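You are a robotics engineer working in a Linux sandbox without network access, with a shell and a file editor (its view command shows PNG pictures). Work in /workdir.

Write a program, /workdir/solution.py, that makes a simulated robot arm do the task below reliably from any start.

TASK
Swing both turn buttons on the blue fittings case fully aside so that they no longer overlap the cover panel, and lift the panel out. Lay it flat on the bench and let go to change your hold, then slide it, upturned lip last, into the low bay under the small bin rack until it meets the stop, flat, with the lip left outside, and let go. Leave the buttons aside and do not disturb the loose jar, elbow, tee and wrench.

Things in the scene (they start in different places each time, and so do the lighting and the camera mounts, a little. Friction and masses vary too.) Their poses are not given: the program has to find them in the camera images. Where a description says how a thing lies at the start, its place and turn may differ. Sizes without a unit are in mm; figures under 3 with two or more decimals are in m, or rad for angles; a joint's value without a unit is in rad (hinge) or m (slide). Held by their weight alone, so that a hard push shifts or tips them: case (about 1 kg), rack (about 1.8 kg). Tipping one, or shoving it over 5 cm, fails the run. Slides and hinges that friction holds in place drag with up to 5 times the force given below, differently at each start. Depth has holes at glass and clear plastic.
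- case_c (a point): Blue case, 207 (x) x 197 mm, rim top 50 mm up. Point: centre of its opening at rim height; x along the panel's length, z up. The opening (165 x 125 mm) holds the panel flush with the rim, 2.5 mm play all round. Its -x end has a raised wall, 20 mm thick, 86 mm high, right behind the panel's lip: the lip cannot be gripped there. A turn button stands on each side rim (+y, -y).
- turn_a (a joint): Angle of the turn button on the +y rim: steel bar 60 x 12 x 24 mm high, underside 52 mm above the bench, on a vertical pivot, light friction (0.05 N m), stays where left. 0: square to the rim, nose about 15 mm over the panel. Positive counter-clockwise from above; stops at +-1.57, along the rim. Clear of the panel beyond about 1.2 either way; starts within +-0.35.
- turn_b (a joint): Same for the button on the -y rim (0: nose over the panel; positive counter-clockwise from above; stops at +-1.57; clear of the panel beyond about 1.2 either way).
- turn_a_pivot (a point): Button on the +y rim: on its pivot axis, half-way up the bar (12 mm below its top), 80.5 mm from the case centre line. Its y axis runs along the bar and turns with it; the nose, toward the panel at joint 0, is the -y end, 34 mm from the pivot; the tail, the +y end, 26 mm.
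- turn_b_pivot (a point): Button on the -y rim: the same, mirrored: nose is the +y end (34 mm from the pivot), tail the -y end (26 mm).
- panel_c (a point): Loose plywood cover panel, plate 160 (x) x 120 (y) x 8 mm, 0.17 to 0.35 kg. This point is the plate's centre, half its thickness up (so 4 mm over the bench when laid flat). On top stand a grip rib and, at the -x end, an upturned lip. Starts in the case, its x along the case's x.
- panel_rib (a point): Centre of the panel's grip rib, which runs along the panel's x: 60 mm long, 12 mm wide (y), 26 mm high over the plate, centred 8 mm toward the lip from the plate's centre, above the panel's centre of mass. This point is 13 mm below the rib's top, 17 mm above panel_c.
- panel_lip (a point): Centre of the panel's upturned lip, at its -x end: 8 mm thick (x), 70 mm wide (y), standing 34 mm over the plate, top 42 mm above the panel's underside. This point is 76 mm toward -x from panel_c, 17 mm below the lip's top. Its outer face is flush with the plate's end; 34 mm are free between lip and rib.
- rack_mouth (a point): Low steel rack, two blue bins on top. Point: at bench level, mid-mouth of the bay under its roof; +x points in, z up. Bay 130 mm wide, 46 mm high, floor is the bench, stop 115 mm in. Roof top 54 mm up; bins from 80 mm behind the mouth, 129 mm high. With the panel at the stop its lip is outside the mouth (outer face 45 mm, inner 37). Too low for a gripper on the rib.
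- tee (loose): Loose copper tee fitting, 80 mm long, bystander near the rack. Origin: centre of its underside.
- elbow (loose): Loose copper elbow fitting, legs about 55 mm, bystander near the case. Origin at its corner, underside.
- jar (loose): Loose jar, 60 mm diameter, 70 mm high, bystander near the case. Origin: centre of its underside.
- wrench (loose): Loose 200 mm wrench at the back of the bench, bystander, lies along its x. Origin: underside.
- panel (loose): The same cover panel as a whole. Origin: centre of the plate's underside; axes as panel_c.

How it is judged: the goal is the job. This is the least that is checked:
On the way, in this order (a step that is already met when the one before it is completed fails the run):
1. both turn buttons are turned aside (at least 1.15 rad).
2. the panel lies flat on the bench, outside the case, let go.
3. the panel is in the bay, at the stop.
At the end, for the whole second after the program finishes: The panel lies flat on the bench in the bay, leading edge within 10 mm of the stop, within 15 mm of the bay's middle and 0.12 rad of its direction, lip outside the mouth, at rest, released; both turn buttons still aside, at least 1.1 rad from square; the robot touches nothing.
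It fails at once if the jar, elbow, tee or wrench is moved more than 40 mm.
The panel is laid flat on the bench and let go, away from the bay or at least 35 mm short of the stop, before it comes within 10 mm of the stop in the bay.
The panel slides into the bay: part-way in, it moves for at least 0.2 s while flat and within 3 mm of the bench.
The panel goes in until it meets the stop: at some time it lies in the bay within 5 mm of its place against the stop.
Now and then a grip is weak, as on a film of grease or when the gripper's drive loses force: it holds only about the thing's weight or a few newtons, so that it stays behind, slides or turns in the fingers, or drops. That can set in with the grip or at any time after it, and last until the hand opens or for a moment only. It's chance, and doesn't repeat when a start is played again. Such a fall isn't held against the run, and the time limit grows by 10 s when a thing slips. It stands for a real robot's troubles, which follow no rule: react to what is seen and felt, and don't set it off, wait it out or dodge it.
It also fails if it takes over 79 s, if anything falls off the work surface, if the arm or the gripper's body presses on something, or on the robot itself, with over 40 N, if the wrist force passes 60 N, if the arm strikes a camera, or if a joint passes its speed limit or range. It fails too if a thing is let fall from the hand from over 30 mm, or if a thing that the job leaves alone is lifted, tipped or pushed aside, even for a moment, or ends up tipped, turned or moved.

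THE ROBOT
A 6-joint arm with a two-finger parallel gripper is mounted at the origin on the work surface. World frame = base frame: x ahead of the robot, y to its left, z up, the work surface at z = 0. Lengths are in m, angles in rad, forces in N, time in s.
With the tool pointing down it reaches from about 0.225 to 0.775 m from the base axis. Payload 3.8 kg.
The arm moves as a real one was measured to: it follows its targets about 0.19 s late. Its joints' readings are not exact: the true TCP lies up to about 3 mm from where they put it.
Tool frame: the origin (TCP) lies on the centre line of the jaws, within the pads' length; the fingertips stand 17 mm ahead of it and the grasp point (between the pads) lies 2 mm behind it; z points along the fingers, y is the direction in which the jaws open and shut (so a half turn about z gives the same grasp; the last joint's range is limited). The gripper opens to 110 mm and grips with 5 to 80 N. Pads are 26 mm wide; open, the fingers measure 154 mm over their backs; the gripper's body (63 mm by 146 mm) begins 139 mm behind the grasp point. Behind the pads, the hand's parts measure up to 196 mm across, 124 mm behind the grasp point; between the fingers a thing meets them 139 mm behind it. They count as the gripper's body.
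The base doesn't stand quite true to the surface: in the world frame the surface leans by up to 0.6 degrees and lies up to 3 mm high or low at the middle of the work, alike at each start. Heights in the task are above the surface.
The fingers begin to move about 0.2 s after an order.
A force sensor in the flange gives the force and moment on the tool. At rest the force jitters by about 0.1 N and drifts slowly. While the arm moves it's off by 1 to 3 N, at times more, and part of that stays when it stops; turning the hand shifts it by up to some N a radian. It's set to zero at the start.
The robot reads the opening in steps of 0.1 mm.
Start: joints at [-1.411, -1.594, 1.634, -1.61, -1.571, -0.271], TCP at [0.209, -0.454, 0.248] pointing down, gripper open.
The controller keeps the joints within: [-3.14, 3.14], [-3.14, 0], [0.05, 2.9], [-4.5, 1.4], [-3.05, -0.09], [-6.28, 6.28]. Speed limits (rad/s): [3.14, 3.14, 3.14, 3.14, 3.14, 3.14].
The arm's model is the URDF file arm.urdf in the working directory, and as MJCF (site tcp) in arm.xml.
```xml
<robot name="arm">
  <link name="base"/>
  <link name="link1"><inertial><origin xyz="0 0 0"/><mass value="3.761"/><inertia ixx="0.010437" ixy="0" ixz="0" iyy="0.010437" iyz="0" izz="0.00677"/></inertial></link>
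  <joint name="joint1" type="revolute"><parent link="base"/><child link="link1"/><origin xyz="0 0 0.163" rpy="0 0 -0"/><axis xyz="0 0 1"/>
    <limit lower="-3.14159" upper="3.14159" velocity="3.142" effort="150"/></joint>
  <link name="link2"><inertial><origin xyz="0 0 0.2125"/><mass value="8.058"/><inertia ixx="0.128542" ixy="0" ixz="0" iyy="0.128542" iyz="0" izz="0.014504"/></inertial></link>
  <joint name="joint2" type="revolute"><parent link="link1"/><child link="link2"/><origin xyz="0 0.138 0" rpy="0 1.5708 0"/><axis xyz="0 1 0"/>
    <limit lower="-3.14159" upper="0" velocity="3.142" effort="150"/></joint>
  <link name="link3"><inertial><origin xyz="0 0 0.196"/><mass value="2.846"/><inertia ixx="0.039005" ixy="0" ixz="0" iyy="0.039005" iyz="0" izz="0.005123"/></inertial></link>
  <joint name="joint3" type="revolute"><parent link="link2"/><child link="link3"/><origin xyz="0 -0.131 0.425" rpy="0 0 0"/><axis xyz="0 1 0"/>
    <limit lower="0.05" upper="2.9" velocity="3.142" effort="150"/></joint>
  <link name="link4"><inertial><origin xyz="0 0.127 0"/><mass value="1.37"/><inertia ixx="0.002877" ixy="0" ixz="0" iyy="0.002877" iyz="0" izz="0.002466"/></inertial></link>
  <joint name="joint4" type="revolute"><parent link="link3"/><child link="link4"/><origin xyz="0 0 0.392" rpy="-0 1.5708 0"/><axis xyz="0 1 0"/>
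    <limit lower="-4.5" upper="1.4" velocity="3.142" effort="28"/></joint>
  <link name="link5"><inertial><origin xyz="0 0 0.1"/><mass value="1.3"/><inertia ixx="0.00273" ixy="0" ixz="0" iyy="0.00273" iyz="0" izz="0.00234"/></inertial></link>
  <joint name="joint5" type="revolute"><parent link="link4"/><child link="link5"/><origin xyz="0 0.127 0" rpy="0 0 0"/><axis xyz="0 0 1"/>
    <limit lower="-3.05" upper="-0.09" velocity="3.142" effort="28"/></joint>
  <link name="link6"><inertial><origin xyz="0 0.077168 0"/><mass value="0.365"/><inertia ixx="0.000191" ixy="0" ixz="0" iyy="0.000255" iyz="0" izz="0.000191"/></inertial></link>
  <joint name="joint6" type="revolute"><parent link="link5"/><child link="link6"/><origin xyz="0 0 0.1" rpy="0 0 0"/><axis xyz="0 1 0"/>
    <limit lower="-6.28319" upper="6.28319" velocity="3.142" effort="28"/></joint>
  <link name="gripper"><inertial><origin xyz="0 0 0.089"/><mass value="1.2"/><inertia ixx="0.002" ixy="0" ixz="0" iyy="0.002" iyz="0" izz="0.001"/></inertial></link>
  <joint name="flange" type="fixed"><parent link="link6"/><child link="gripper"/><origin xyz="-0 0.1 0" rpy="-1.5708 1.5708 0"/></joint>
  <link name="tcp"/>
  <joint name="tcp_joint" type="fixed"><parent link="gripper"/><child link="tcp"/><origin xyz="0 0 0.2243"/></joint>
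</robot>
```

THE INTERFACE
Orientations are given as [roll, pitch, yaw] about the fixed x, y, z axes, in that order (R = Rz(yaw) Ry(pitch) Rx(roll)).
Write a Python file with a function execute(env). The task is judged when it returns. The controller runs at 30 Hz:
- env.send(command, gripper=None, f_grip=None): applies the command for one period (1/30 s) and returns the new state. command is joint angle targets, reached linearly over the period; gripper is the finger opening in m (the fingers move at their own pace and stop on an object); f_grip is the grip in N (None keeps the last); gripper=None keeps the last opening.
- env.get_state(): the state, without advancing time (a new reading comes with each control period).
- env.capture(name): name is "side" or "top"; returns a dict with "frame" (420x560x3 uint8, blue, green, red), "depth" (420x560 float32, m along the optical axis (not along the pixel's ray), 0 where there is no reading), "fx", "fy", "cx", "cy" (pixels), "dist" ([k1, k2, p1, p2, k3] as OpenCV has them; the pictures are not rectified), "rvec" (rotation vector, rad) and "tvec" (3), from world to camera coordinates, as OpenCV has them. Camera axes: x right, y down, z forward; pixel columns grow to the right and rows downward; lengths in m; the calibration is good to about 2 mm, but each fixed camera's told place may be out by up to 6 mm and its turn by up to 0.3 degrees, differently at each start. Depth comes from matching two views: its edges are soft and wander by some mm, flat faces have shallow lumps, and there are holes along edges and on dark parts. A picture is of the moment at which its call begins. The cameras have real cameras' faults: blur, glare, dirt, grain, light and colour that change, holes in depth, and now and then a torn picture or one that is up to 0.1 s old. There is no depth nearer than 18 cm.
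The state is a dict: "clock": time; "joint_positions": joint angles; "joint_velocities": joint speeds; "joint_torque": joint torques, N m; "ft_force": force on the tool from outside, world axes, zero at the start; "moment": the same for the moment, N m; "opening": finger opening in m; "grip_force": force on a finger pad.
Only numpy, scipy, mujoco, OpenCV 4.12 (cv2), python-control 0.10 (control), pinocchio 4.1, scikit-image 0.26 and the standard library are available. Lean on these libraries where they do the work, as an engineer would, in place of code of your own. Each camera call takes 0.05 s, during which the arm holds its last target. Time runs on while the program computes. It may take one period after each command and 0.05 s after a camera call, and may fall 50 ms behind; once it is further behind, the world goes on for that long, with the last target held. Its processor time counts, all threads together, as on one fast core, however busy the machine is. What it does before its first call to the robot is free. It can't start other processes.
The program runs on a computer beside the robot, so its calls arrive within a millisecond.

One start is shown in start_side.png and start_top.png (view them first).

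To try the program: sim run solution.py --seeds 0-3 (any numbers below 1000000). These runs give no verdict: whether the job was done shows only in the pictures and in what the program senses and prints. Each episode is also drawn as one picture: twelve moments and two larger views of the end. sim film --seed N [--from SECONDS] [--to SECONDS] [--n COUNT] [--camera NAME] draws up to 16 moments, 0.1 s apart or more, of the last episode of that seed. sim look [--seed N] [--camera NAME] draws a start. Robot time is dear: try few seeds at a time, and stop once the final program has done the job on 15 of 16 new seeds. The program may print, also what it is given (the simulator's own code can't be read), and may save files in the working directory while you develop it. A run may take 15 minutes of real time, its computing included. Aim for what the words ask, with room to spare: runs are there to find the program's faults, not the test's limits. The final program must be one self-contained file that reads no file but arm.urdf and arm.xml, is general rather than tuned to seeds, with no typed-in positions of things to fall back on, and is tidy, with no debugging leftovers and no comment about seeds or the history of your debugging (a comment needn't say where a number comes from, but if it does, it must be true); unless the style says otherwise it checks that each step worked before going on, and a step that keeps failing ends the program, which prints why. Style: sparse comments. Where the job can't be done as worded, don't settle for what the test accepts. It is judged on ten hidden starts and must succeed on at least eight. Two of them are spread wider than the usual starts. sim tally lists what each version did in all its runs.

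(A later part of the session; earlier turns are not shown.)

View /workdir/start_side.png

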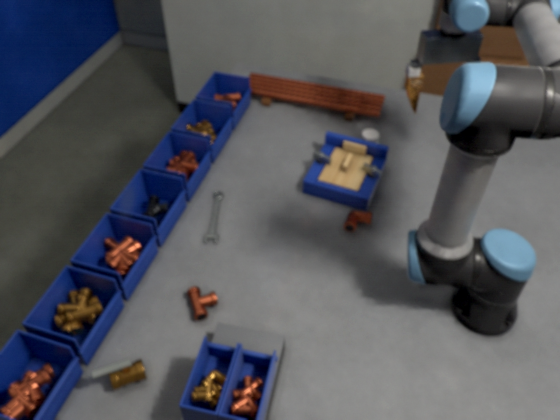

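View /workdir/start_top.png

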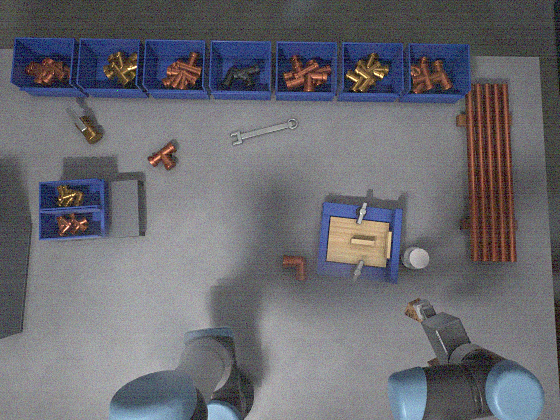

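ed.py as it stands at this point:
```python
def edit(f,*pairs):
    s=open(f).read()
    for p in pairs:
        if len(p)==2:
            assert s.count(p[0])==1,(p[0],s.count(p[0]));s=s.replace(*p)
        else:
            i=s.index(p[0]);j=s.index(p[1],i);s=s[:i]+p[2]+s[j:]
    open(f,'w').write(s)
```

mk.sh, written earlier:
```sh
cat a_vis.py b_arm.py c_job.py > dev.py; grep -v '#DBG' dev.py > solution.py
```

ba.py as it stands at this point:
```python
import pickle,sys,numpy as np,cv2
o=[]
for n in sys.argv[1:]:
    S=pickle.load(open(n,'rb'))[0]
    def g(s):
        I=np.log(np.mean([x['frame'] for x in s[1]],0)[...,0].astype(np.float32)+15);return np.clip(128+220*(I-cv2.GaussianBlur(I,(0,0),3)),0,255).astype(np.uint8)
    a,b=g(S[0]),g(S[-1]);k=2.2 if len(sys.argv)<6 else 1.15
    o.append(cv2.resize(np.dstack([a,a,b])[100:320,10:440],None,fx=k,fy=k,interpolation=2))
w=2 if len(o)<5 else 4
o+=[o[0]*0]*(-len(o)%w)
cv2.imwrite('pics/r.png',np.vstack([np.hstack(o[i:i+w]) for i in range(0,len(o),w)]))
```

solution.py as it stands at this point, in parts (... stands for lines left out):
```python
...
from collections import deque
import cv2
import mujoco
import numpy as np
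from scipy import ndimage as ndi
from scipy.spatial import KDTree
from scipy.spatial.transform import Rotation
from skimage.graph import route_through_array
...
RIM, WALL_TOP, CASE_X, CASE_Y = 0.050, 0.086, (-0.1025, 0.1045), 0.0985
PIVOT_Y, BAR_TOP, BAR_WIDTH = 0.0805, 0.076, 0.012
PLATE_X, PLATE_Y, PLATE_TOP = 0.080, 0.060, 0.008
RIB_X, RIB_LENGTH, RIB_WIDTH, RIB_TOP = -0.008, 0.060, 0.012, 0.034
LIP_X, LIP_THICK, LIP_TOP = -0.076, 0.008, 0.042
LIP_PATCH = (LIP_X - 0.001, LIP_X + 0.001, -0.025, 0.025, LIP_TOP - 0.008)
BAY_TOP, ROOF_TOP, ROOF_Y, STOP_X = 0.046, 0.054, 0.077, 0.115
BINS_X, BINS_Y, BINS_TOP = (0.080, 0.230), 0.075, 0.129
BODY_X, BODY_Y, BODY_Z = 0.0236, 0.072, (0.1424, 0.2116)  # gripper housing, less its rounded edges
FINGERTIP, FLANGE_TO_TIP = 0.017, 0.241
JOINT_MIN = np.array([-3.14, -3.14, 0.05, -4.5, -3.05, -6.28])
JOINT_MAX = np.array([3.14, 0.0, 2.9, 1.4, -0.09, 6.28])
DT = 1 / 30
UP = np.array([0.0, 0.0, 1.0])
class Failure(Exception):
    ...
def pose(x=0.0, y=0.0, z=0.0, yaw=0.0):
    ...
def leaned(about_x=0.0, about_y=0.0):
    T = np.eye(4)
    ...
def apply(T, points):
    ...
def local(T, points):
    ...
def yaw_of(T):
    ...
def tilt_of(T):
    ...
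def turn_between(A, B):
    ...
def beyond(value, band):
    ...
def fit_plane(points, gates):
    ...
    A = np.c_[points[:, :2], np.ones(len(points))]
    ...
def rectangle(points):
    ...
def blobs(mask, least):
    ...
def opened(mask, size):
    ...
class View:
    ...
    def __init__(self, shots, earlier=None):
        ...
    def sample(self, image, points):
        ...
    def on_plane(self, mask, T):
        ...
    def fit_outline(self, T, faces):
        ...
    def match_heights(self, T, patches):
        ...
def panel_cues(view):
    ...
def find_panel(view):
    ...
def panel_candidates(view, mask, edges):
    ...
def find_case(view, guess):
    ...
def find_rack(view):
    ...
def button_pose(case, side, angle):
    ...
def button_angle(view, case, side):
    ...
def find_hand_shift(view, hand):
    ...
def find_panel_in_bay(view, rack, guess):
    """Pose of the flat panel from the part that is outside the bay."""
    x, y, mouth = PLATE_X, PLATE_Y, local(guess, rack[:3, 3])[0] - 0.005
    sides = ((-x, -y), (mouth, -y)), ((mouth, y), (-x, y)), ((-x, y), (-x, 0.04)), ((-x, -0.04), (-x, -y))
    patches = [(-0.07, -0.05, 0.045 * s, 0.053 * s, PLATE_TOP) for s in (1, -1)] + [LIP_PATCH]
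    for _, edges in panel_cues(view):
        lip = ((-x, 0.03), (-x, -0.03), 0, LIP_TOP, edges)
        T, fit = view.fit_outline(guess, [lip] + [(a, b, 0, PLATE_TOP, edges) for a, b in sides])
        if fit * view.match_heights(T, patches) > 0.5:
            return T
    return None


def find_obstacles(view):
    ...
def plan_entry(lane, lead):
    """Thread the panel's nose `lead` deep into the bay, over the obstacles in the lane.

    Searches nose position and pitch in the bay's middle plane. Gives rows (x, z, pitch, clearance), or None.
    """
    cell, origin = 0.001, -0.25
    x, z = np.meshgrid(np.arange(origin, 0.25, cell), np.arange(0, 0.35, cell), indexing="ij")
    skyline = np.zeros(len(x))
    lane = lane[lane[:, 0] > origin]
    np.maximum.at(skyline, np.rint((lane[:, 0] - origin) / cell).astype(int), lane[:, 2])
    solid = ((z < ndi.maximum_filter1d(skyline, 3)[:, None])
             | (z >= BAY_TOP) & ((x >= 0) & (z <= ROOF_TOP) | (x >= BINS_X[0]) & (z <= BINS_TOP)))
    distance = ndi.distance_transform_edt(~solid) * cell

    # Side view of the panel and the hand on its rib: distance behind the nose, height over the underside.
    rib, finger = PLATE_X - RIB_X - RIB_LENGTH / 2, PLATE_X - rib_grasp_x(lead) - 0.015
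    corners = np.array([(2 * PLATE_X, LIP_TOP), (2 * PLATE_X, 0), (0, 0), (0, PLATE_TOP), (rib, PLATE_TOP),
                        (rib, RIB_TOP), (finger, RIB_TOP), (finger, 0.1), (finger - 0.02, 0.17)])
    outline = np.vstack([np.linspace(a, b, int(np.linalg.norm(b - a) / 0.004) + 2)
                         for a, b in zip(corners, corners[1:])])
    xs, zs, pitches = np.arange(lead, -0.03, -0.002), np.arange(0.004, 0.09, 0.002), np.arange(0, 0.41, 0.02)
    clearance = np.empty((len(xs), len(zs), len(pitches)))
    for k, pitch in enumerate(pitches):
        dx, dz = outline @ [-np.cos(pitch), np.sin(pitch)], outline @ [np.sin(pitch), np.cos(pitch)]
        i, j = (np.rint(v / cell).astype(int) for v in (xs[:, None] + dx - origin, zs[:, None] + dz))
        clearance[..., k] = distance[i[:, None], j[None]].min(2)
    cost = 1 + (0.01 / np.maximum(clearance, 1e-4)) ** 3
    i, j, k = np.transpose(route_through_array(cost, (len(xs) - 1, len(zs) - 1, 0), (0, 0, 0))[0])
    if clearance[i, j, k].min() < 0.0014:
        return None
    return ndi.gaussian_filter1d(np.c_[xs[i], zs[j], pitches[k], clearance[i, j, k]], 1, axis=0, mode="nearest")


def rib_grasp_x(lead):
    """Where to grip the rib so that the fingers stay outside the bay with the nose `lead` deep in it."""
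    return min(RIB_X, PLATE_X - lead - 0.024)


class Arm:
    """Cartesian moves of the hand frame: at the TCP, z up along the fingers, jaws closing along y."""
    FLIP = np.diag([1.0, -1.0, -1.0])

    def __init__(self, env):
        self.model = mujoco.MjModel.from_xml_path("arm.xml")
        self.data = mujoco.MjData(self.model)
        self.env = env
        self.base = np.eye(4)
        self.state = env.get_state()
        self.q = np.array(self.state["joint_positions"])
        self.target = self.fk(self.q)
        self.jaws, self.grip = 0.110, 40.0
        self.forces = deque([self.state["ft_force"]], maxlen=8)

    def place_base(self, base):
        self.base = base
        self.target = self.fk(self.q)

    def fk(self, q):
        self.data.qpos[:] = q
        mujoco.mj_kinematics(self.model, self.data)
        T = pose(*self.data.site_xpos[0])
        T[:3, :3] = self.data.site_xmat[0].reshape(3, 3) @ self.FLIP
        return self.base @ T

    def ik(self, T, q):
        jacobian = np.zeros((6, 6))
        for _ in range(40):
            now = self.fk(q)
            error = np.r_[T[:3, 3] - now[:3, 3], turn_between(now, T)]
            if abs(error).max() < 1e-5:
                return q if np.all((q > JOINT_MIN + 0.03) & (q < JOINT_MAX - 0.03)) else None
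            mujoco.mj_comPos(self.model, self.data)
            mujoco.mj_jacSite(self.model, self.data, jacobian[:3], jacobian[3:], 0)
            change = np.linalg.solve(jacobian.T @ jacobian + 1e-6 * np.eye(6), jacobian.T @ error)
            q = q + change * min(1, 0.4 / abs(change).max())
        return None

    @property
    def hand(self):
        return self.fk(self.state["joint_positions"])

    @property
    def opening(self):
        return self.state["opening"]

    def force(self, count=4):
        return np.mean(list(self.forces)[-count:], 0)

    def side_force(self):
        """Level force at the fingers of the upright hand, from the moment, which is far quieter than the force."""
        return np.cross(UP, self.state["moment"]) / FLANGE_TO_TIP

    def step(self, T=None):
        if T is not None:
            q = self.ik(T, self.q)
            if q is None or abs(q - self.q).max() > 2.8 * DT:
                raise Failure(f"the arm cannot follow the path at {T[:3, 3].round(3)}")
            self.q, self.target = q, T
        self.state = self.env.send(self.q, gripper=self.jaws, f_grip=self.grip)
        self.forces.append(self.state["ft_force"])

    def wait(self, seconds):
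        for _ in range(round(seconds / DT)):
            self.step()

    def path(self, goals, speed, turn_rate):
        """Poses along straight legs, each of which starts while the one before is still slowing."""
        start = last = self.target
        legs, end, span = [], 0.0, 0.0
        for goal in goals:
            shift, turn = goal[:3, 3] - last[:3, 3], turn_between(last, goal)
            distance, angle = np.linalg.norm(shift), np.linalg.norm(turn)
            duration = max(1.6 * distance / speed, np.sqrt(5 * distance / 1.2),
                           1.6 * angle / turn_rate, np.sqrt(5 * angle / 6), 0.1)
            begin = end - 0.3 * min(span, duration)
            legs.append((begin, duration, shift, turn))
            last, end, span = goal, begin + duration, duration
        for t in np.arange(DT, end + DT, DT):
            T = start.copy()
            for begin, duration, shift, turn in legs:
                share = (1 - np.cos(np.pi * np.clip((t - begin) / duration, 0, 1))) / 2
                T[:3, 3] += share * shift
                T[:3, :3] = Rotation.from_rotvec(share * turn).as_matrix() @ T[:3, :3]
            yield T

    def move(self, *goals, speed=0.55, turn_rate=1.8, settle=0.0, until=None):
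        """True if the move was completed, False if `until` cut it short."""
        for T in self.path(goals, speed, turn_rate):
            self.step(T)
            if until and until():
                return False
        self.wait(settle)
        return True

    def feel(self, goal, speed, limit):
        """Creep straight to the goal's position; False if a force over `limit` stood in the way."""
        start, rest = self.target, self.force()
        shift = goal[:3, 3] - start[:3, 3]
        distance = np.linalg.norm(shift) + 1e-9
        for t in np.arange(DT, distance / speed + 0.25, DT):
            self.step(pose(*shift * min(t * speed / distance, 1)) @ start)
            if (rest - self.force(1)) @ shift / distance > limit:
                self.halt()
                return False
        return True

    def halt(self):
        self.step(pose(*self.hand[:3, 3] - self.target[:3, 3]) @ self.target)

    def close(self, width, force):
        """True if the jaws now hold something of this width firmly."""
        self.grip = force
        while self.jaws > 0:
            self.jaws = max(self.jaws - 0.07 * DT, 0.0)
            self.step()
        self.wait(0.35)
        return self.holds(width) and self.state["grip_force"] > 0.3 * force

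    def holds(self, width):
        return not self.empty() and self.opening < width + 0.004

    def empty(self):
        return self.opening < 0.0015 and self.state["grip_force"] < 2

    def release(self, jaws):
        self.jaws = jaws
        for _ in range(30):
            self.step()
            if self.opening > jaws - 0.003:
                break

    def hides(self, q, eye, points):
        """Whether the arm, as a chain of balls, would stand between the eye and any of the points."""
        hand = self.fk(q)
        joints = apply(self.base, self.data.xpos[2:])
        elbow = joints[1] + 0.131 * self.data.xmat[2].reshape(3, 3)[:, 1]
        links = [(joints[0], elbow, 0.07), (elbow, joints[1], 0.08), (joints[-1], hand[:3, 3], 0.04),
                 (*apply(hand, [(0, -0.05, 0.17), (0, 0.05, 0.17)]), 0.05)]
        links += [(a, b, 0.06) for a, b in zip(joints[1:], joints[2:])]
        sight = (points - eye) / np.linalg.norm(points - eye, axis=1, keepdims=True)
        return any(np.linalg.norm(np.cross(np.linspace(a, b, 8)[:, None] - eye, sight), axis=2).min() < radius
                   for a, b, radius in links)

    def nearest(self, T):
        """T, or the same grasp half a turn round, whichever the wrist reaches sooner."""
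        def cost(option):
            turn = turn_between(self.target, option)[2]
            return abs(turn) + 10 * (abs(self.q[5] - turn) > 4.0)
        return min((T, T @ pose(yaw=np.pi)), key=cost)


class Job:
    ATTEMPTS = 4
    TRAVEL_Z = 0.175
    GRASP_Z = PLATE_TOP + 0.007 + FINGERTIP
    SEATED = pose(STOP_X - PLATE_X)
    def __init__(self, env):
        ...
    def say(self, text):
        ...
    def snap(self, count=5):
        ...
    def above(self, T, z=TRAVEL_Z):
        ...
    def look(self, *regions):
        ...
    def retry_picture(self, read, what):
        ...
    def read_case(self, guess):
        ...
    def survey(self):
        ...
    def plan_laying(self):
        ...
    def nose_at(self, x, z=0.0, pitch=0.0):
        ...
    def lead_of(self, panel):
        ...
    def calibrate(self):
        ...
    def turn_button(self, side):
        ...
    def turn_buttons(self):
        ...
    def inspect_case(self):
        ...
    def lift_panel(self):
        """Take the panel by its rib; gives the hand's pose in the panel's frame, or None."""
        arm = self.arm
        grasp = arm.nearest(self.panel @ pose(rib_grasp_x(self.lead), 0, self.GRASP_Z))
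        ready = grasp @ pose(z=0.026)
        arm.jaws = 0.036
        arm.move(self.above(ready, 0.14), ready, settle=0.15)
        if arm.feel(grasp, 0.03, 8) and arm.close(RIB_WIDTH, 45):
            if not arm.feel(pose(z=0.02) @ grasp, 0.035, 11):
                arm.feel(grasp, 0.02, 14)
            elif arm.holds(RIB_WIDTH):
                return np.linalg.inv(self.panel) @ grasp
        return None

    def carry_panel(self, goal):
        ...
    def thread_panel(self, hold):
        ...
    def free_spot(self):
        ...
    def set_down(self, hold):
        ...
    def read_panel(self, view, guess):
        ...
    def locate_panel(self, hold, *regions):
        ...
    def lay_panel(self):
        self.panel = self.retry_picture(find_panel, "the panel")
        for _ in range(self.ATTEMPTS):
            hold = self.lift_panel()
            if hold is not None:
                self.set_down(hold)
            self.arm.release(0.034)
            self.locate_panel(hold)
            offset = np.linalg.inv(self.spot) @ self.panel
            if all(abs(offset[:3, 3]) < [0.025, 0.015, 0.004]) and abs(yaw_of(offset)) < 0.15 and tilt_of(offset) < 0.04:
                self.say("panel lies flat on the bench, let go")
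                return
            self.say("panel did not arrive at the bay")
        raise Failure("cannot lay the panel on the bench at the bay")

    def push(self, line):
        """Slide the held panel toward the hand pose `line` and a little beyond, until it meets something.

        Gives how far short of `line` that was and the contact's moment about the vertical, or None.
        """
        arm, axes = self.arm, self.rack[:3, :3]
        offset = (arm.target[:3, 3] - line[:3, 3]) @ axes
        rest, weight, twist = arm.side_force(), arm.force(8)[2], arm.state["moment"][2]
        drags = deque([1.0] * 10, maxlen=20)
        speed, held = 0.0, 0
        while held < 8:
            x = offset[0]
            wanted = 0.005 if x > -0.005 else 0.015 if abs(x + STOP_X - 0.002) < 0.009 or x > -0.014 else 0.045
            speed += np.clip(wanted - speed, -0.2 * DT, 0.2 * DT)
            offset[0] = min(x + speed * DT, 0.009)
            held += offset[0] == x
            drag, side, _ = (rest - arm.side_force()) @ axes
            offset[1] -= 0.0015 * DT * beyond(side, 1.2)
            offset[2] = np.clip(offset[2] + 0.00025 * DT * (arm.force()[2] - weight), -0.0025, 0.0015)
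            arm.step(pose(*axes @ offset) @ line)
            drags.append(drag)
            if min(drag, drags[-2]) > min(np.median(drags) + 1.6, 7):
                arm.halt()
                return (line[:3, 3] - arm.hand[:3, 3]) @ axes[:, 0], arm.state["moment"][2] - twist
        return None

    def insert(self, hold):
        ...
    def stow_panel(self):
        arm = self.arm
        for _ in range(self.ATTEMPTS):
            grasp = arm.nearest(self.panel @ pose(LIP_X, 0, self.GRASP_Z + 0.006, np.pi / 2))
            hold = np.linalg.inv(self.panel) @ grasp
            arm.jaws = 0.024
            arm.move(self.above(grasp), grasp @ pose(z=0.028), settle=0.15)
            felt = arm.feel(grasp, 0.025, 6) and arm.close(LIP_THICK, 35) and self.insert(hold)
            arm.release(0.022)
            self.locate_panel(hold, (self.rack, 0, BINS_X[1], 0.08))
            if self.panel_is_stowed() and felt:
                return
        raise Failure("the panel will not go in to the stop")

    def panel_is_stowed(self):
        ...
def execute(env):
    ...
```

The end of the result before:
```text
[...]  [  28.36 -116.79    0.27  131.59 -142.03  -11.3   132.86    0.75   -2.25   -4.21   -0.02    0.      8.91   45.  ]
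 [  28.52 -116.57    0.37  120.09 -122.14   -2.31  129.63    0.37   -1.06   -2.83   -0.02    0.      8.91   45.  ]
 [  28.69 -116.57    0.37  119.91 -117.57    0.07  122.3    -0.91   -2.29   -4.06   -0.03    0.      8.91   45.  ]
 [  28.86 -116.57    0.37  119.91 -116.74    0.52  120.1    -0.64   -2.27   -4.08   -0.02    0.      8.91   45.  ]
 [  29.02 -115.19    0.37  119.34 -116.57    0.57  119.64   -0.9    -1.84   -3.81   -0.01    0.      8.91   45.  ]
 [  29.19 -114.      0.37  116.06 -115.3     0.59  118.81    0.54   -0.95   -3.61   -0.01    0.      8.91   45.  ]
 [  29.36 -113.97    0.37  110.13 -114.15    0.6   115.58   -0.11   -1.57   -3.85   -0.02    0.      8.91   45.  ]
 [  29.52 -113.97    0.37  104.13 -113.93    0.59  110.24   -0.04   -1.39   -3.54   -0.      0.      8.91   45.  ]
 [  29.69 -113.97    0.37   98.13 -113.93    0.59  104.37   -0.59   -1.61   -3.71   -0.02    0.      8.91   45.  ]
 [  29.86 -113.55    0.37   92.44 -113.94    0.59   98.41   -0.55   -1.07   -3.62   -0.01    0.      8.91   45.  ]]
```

```bash
cd /workdir; python3 - <<'E'
from ed import edit
edit('b_arm.py',("""        return self.holds(width) and self.state["grip_force"] > 0.3 * force
""","""        return self.holds_firmly(width)

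    def holds_firmly(self, width):
        return self.holds(width) and self.state["grip_force"] > 0.3 * self.grip
"""))
edit('c_job.py',("PLATE_TOP + 0.007 + FINGERTIP","PLATE_TOP + 0.005 + FINGERTIP"),("self.GRASP_Z + 0.006","self.GRASP_Z + 0.007"),
("            if not arm.feel(pose(z=0.02) @ grasp","        return None",'''            if arm.feel(pose(z=0.02) @ grasp, 0.035, 11) and arm.holds_firmly(RIB_WIDTH):
                return np.linalg.inv(self.panel) @ grasp
            if not arm.empty():
                arm.feel(grasp, 0.014, 14)
'''),
("            if all(abs(offset[:3, 3])","                self.say(\"panel lies","""            near = all(abs(offset[:3, 3]) < [0.025, 0.015, 0.004])
            if near and abs(yaw_of(offset)) < 0.15 and tilt_of(offset) < 0.04:
"""),
("            wanted = 0.005 if","            speed +=","""            at_mouth = abs(x + STOP_X - 0.002) < 0.009
            wanted = 0.005 if x > -0.005 else 0.015 if at_mouth or x > -0.014 else 0.045
"""))
E
sh mk.sh; grep -n -i -E 'dbg|LOG\b|SHOTS|seed' solution.py | grep -v shots; awk 'length>120' solution.py; sim run solution.py --seeds 500-507 | tee f1.log
```

```text
323:    shade = np.log(view.grey + 0.05)
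seed 500: ran (42.2 s, 0.05 s of it while the program computed)
  peaks (forces smoothed over 0.04 s; joint_speed as a share of its limit): {'wrist_N': 11.45, 'joint_speed': 0.62}
  printed:
    [  2.6 s] buttons at 0.02 and 0.12 rad
    [ 16.9 s] buttons at 1.52 and 1.55 rad
    [ 30.2 s] panel lies flat on the bench, let go
    [ 40.2 s] panel seen 1.1 mm from the stop, 0.1 mm off middle, 0.003 rad askew
    [ 40.9 s] buttons at 1.52 and 1.57 rad
    [ 40.9 s] done
seed 501: ran (43.15 s)
  peaks (forces smoothed over 0.04 s; joint_speed as a share of its limit): {'wrist_N': 8.88, 'joint_speed': 0.62}
  printed:
    [  2.5 s] buttons at 0.12 and -0.03 rad
    [ 17.1 s] buttons at 1.55 and -1.50 rad
    [ 29.2 s] panel lies flat on the bench, let go
    [ 41.2 s] panel seen -0.9 mm from the stop, 0.2 mm off middle, 0.005 rad askew
    [ 41.9 s] buttons at 1.57 and -1.50 rad
    [ 41.9 s] done
seed 502: ran (50.87 s)
  peaks (forces smoothed over 0.04 s; joint_speed as a share of its limit): {'wrist_N': 8.25, 'joint_speed': 0.44}
  printed:
    [  2.6 s] buttons at -0.20 and -0.23 rad
    [ 16.3 s] buttons at -1.55 and -1.53 rad
    [ 24.2 s] panel did not arrive at the bay
    [ 36.2 s] panel lies flat on the bench, let go
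    [ 48.9 s] panel seen -1.7 mm from the stop, 0.2 mm off middle, 0.006 rad askew
    [ 49.6 s] buttons at -1.60 and -1.55 rad
    [ 49.6 s] done
seed 503: ran (47.97 s, 0.07 s of it while the program computed)
  peaks (forces smoothed over 0.04 s; joint_speed as a share of its limit): {'wrist_N': 9.19, 'joint_speed': 0.57}
  printed:
    [  2.6 s] buttons at -0.08 and 0.15 rad
    [ 16.9 s] buttons at -1.58 and 1.52 rad
    [ 28.4 s] panel lies flat on the bench, let go
    [ 34.6 s] panel seen 136.4 mm from the stop, -0.0 mm off middle, 0.001 rad askew
    [ 46.0 s] panel seen -1.2 mm from the stop, -0.8 mm off middle, 0.003 rad askew
    [ 46.7 s] buttons at -1.58 and 1.55 rad
    [ 46.7 s] done
seed 504: ran (42.28 s)
  peaks (forces smoothed over 0.04 s; joint_speed as a share of its limit): {'wrist_N': 6.68, 'joint_speed': 0.64}
  printed:
    [  2.5 s] buttons at -0.08 and 0.12 rad
    [ 17.0 s] buttons at -1.53 and 1.57 rad
    [ 28.8 s] panel lies flat on the bench, let go
    [ 40.3 s] panel seen 1.2 mm from the stop, 0.3 mm off middle, 0.018 rad askew
    [ 41.0 s] buttons at -1.53 and 1.57 rad
    [ 41.0 s] done
seed 505: ran (42.52 s)
  peaks (forces smoothed over 0.04 s; joint_speed as a share of its limit): {'wrist_N': 5.84, 'joint_speed': 0.59}
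  printed:
    [  2.5 s] buttons at 0.15 and 0.20 rad
    [ 16.6 s] buttons at 1.60 and 1.50 rad
    [ 28.6 s] panel lies flat on the bench, let go
    [ 40.5 s] panel seen -0.3 mm from the stop, 0.2 mm off middle, 0.004 rad askew
    [ 41.2 s] buttons at 1.60 and 1.50 rad
    [ 41.2 s] done
seed 506: ran (42.98 s, 0.07 s of it while the program computed)
  peaks (forces smoothed over 0.04 s; joint_speed as a share of its limit): {'wrist_N': 8.84, 'joint_speed': 0.59}
  printed:
    [  2.6 s] buttons at -0.15 and 0.27 rad
    [ 16.3 s] buttons at -1.50 and 1.57 rad
    [ 31.4 s] panel lies flat on the bench, let go
    [ 41.0 s] panel seen 0.7 mm from the stop, -0.6 mm off middle, 0.002 rad askew
    [ 41.7 s] buttons at -1.50 and 1.57 rad
    [ 41.7 s] done
seed 507: ran (42.23 s, 0.05 s of it while the program computed)
  peaks (forces smoothed over 0.04 s; joint_speed as a share of its limit): {'wrist_N': 8.33, 'joint_speed': 0.62}
  printed:
    [  2.6 s] buttons at 0.27 and 0.15 rad
    [ 16.4 s] buttons at 1.55 and 1.55 rad
    [ 28.2 s] panel lies flat on the bench, let go
    [ 40.2 s] panel seen -0.8 mm from the stop, 0.2 mm off middle, 0.002 rad askew
    [ 40.9 s] buttons at 1.52 and 1.52 rad
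    [ 40.9 s] done
seed 500 drawn, picture: /workdir/pics/film_98_500.png
seed 501 drawn, picture: /workdir/pics/film_98_501.png
seed 502 drawn, picture: /workdir/pics/film_98_502.png
seed 503 drawn, picture: /workdir/pics/film_98_503.png
seed 504 drawn, picture: /workdir/pics/film_98_504.png
seed 505 drawn, picture: /workdir/pics/film_98_505.png
seed 506 drawn, picture: /workdir/pics/film_98_506.png
seed 507 drawn, picture: /workdir/pics/film_98_507.png
8 run
```

```bash
cd /workdir; cp $(sim film --seed 502 --from 19.5 --to 24 --n 16 | grep -o '/workdir.*png') pics/f.png; cp $(sim film --seed 503 --from 30.5 --to 35 --n 16 | grep -o '/workdir.*png') pics/g.png
```

View /workdir/pics/f.png

View /workdir/pics/g.png

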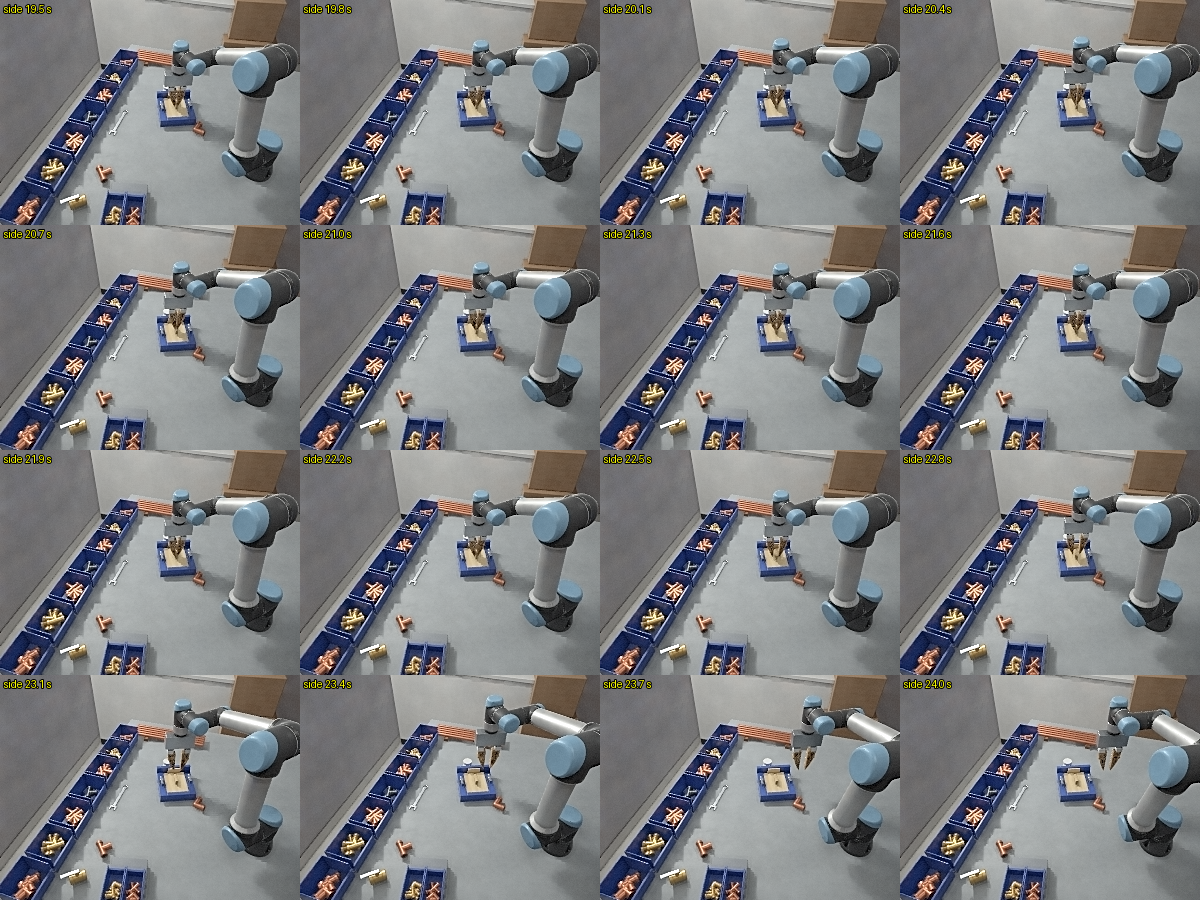

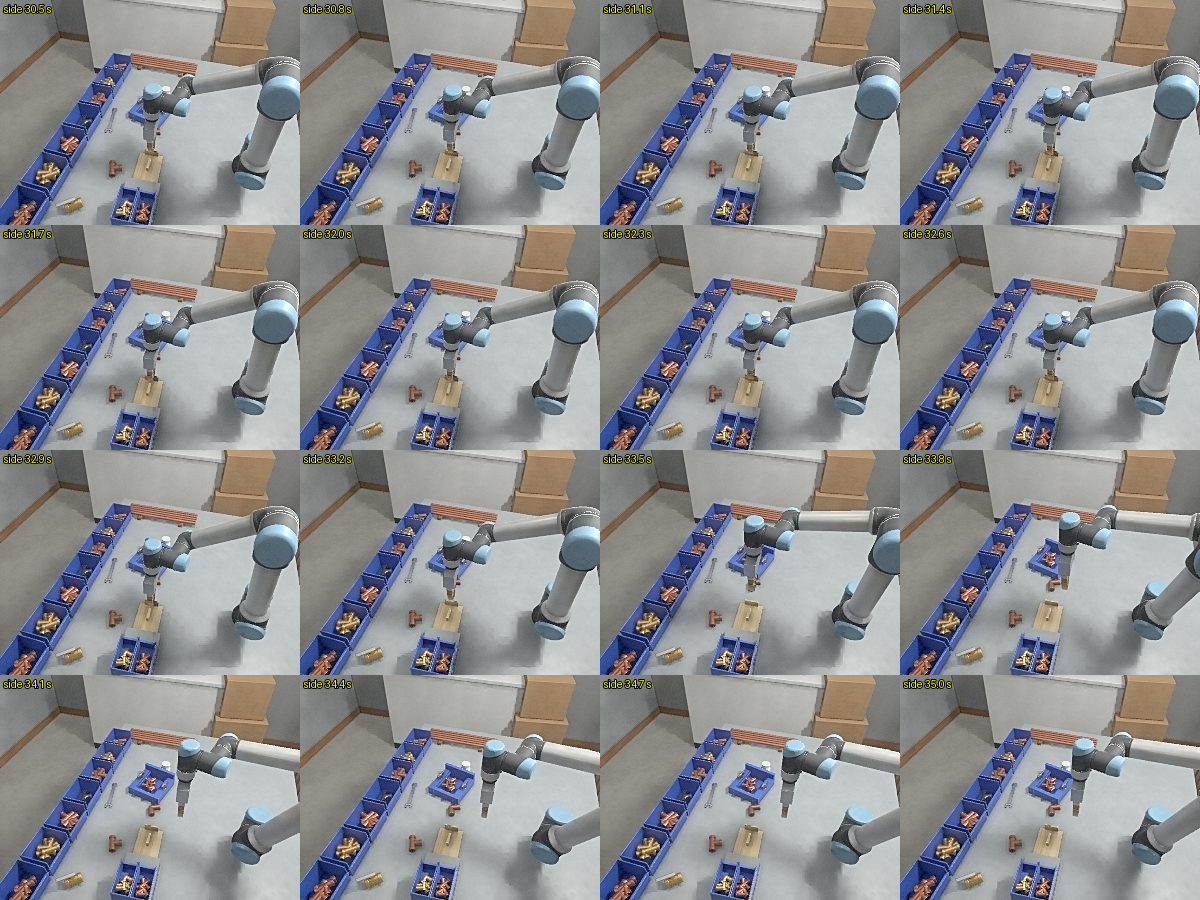

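```bash
cd /workdir; sim run solution.py --seeds 508-515 | tee f2.log | grep -v drawn; sim film --seed 508 --n 2 --camera top; python3 -c "
import cv2,glob;print([cv2.imread(f).shape for f in glob.glob('pics/part_*_508.png')])"
```

```text
seed 508: ran (42.25 s)
  peaks (forces smoothed over 0.04 s; joint_speed as a share of its limit): {'wrist_N': 10.82, 'joint_speed': 0.48}
  printed:
    [  2.6 s] buttons at -0.00 and -0.00 rad
    [ 17.1 s] buttons at -1.53 and -1.53 rad
    [ 28.5 s] panel lies flat on the bench, let go
    [ 40.3 s] panel seen -0.3 mm from the stop, 0.0 mm off middle, 0.005 rad askew
    [ 41.0 s] buttons at -1.53 and -1.50 rad
    [ 41.0 s] done
seed 509: ran (42.11 s, 0.06 s of it while the program computed)
  peaks (forces smoothed over 0.04 s; joint_speed as a share of its limit): {'wrist_N': 13.53, 'joint_speed': 0.58}
  printed:
    [  2.6 s] buttons at 0.32 and 0.20 rad
    [ 16.2 s] buttons at 1.57 and 1.50 rad
    [ 27.9 s] panel lies flat on the bench, let go
    [ 40.1 s] panel seen -1.2 mm from the stop, 0.2 mm off middle, 0.005 rad askew
    [ 40.8 s] buttons at 1.55 and 1.52 rad
    [ 40.8 s] done
seed 510: ran (42.31 s, 0.06 s of it while the program computed)
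  peaks (forces smoothed over 0.04 s; joint_speed as a share of its limit): {'wrist_N': 8.09, 'joint_speed': 0.63}
  printed:
    [  2.6 s] buttons at -0.08 and 0.07 rad
    [ 16.9 s] buttons at -1.45 and 1.60 rad
    [ 28.7 s] panel lies flat on the bench, let go
    [ 40.3 s] panel seen -0.1 mm from the stop, 0.4 mm off middle, 0.014 rad askew
    [ 41.0 s] buttons at -1.45 and 1.57 rad
    [ 41.0 s] done
seed 511: ran (41.48 s)
  peaks (forces smoothed over 0.04 s; joint_speed as a share of its limit): {'wrist_N': 7.21, 'joint_speed': 0.61}
  printed:
    [  2.6 s] buttons at 0.45 and 0.15 rad
    [ 16.2 s] buttons at 1.52 and 1.55 rad
    [ 27.0 s] panel lies flat on the bench, let go
    [ 39.5 s] panel seen -0.5 mm from the stop, -0.3 mm off middle, 0.004 rad askew
    [ 40.2 s] buttons at 1.55 and 1.55 rad
    [ 40.2 s] done
seed 512: ran (42.62 s)
  peaks (forces smoothed over 0.04 s; joint_speed as a share of its limit): {'wrist_N': 5.59, 'joint_speed': 0.49}
  printed:
    [  2.5 s] buttons at -0.23 and -0.03 rad
    [ 16.8 s] buttons at -1.58 and -1.45 rad
    [ 28.1 s] panel lies flat on the bench, let go
    [ 40.6 s] panel seen -0.9 mm from the stop, -0.7 mm off middle, -0.001 rad askew
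    [ 41.3 s] buttons at -1.58 and -1.48 rad
    [ 41.3 s] done
seed 513: ran (41.95 s)
  peaks (forces smoothed over 0.04 s; joint_speed as a share of its limit): {'wrist_N': 6.33, 'joint_speed': 0.61}
  printed:
    [  2.6 s] buttons at -0.00 and 0.22 rad
    [ 16.6 s] buttons at -1.58 and 1.55 rad
    [ 28.1 s] panel lies flat on the bench, let go
    [ 40.0 s] panel seen -0.9 mm from the stop, -0.5 mm off middle, -0.001 rad askew
    [ 40.6 s] buttons at -1.58 and 1.55 rad
    [ 40.6 s] done
seed 514: ran (42.43 s, 0.05 s of it while the program computed)
  peaks (forces smoothed over 0.04 s; joint_speed as a share of its limit): {'wrist_N': 7.57, 'joint_speed': 0.58}
  printed:
    [  2.6 s] buttons at -0.25 and 0.12 rad
    [ 16.6 s] buttons at -1.53 and 1.45 rad
    [ 27.8 s] panel lies flat on the bench, let go
    [ 40.5 s] panel seen -0.5 mm from the stop, -0.3 mm off middle, 0.004 rad askew
    [ 41.1 s] buttons at -1.53 and 1.47 rad
    [ 41.1 s] done
seed 515: ran (48.08 s, 0.05 s of it while the program computed)
  peaks (forces smoothed over 0.04 s; joint_speed as a share of its limit): {'wrist_N': 6.52, 'joint_speed': 0.47}
  printed:
    [  2.6 s] buttons at -0.03 and -0.25 rad
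    [ 16.6 s] buttons at -1.53 and -1.33 rad
    [ 22.9 s] buttons at -1.53 and -1.48 rad
    [ 34.0 s] panel lies flat on the bench, let go
    [ 46.1 s] panel seen -0.9 mm from the stop, 0.3 mm off middle, 0.007 rad askew
    [ 46.8 s] buttons at -1.53 and -1.45 rad
    [ 46.8 s] done
8 run
picture: /workdir/pics/part_3_508.png
[(450, 1200, 3)]
```

```bash
cd /workdir; for s in $(seq 500 515); do sim film --seed $s --n 2 --camera top | grep -o '/workdir.*png'; done > fl.txt; python3 - <<'E'
import cv2,numpy as np
o=[]
for f in open('fl.txt').read().split():
    I=cv2.imread(f);a,b=I[:,:600],I[:,600:]
    g=lambda x:cv2.cvtColor(x,cv2.COLOR_BGR2GRAY)
    m=np.dstack([g(a),g(a),g(b)])[80:380,:490].copy();m[:16,:90]=b[:16,:90];cv2.putText(m,f[-7:-4],(5,290),0,.7,(0,255,255),2);o.append(m)
cv2.imwrite('pics/r.png',np.vstack([np.hstack(o[i:i+4]) for i in range(0,16,4)]))
E
sim tally | tail -30; mkdir -p dev; mv a_vis.py b_arm.py c_job.py cap.py dev.py drop.py ed.py exp.py inj.py lg.py pl.py p0.py ba.py sv.py surv.py t?.py v.py v2.py x1.py mk.sh *.log *.txt dev/; rm -rf data __pycache__; ls; sed -n 1,32p solution.py
```

View /workdir/pics/r.png

```text
version 1, cap.py: 8 runs, on seeds 0-7; peak wrist force 0 N, highest fall 0 mm, largest shift of a thing to be left alone 0 mm
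version 2, exp.py: 1 runs, on seeds 0; peak wrist force 17 N, highest fall 0 mm, largest shift of a thing to be left alone 0 mm
version 3, dev.py: 2 runs, on seeds 0-1; peak wrist force 29 N, highest fall 0 mm, largest shift of a thing to be left alone 0 mm
version 4, dev.py: 6 runs, on seeds 2-7; peak wrist force 10 N, highest fall 0 mm, largest shift of a thing to be left alone 0 mm
version 5, drop.py: 4 runs, on seeds 2-5; peak wrist force 9 N, highest fall 34 mm, largest shift of a thing to be left alone 6 mm
version 6, surv.py: 48 runs, on seeds 100-147; peak wrist force 0 N, highest fall 0 mm, largest shift of a thing to be left alone 0 mm
version 7, cap.py: 12 runs, on seeds 103,105,113,118-119,123-124,133-134,138-139,143; peak wrist force 0 N, highest fall 0 mm, largest shift of a thing to be left alone 0 mm
version 8, dev.py: 4 runs, on seeds 113,119,134,139; peak wrist force 10 N, highest fall 0 mm, largest shift of a thing to be left alone 0 mm
version 9, drop.py: 2 runs, on seeds 6,123; peak wrist force 43 N, highest fall 0 mm, largest shift of a thing to be left alone 0 mm
version 10, drop.py: 2 runs, on seeds 6,123; peak wrist force 8 N, highest fall 38 mm, largest shift of a thing to be left alone 2 mm
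version 11, drop.py: 1 runs, on seeds 123; peak wrist force 8 N, highest fall 2 mm, largest shift of a thing to be left alone 0 mm
version 12, solution.py as it stands: 16 runs, on seeds 500-515; peak wrist force 14 N, highest fall 0 mm, largest shift of a thing to be left alone 0 mm
arm.urdf
arm.xml
dev
pics
solution.py
start_side.png
start_top.png
"""Unlatch the fittings case, lift its cover panel out and stow it in the bay under the bin rack."""
from collections import deque

import cv2
import mujoco
import numpy as np
from scipy import ndimage as ndi
from scipy.spatial import KDTree
from scipy.spatial.transform import Rotation
from skimage.graph import route_through_array

cv2.setNumThreads(1)

# Sizes in m, each in the frame of its own part.
RIM, WALL_TOP, CASE_X, CASE_Y = 0.050, 0.086, (-0.1025, 0.1045), 0.0985
PIVOT_Y, BAR_TOP, BAR_WIDTH = 0.0805, 0.076, 0.012
PLATE_X, PLATE_Y, PLATE_TOP = 0.080, 0.060, 0.008
RIB_X, RIB_LENGTH, RIB_WIDTH, RIB_TOP = -0.008, 0.060, 0.012, 0.034
LIP_X, LIP_THICK, LIP_TOP = -0.076, 0.008, 0.042
LIP_PATCH = (LIP_X - 0.001, LIP_X + 0.001, -0.025, 0.025, LIP_TOP - 0.008)
BAY_TOP, ROOF_TOP, ROOF_Y, STOP_X = 0.046, 0.054, 0.077, 0.115
BINS_X, BINS_Y, BINS_TOP = (0.080, 0.230), 0.075, 0.129
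BODY_X, BODY_Y, BODY_Z = 0.0236, 0.072, (0.1424, 0.2116)  # gripper housing, less its rounded edges
FINGERTIP, FLANGE_TO_TIP = 0.017, 0.241
JOINT_MIN = np.array([-3.14, -3.14, 0.05, -4.5, -3.05, -6.28])
JOINT_MAX = np.array([3.14, 0.0, 2.9, 1.4, -0.09, 6.28])
DT = 1 / 30
UP = np.array([0.0, 0.0, 1.0])


class Failure(Exception):
    pass
```

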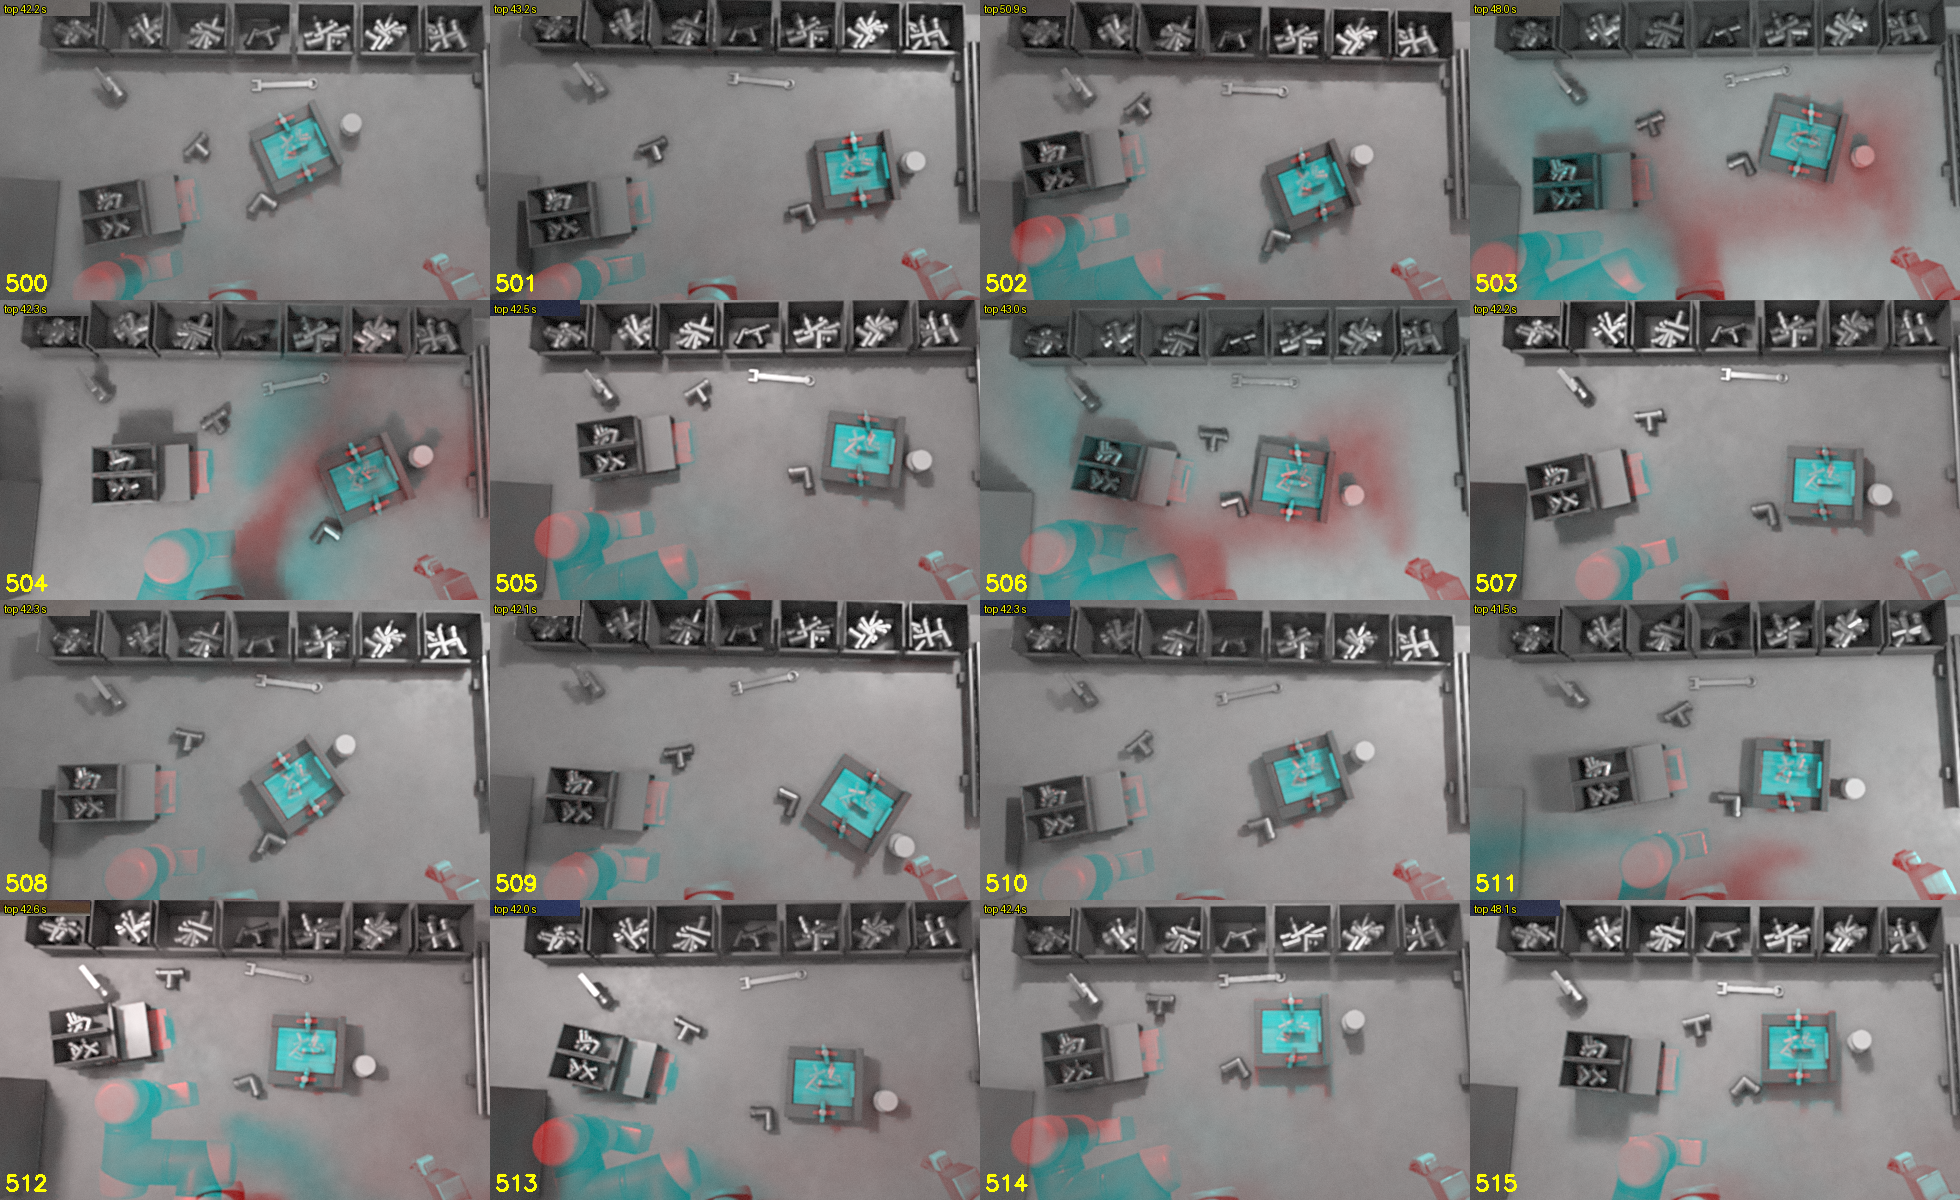

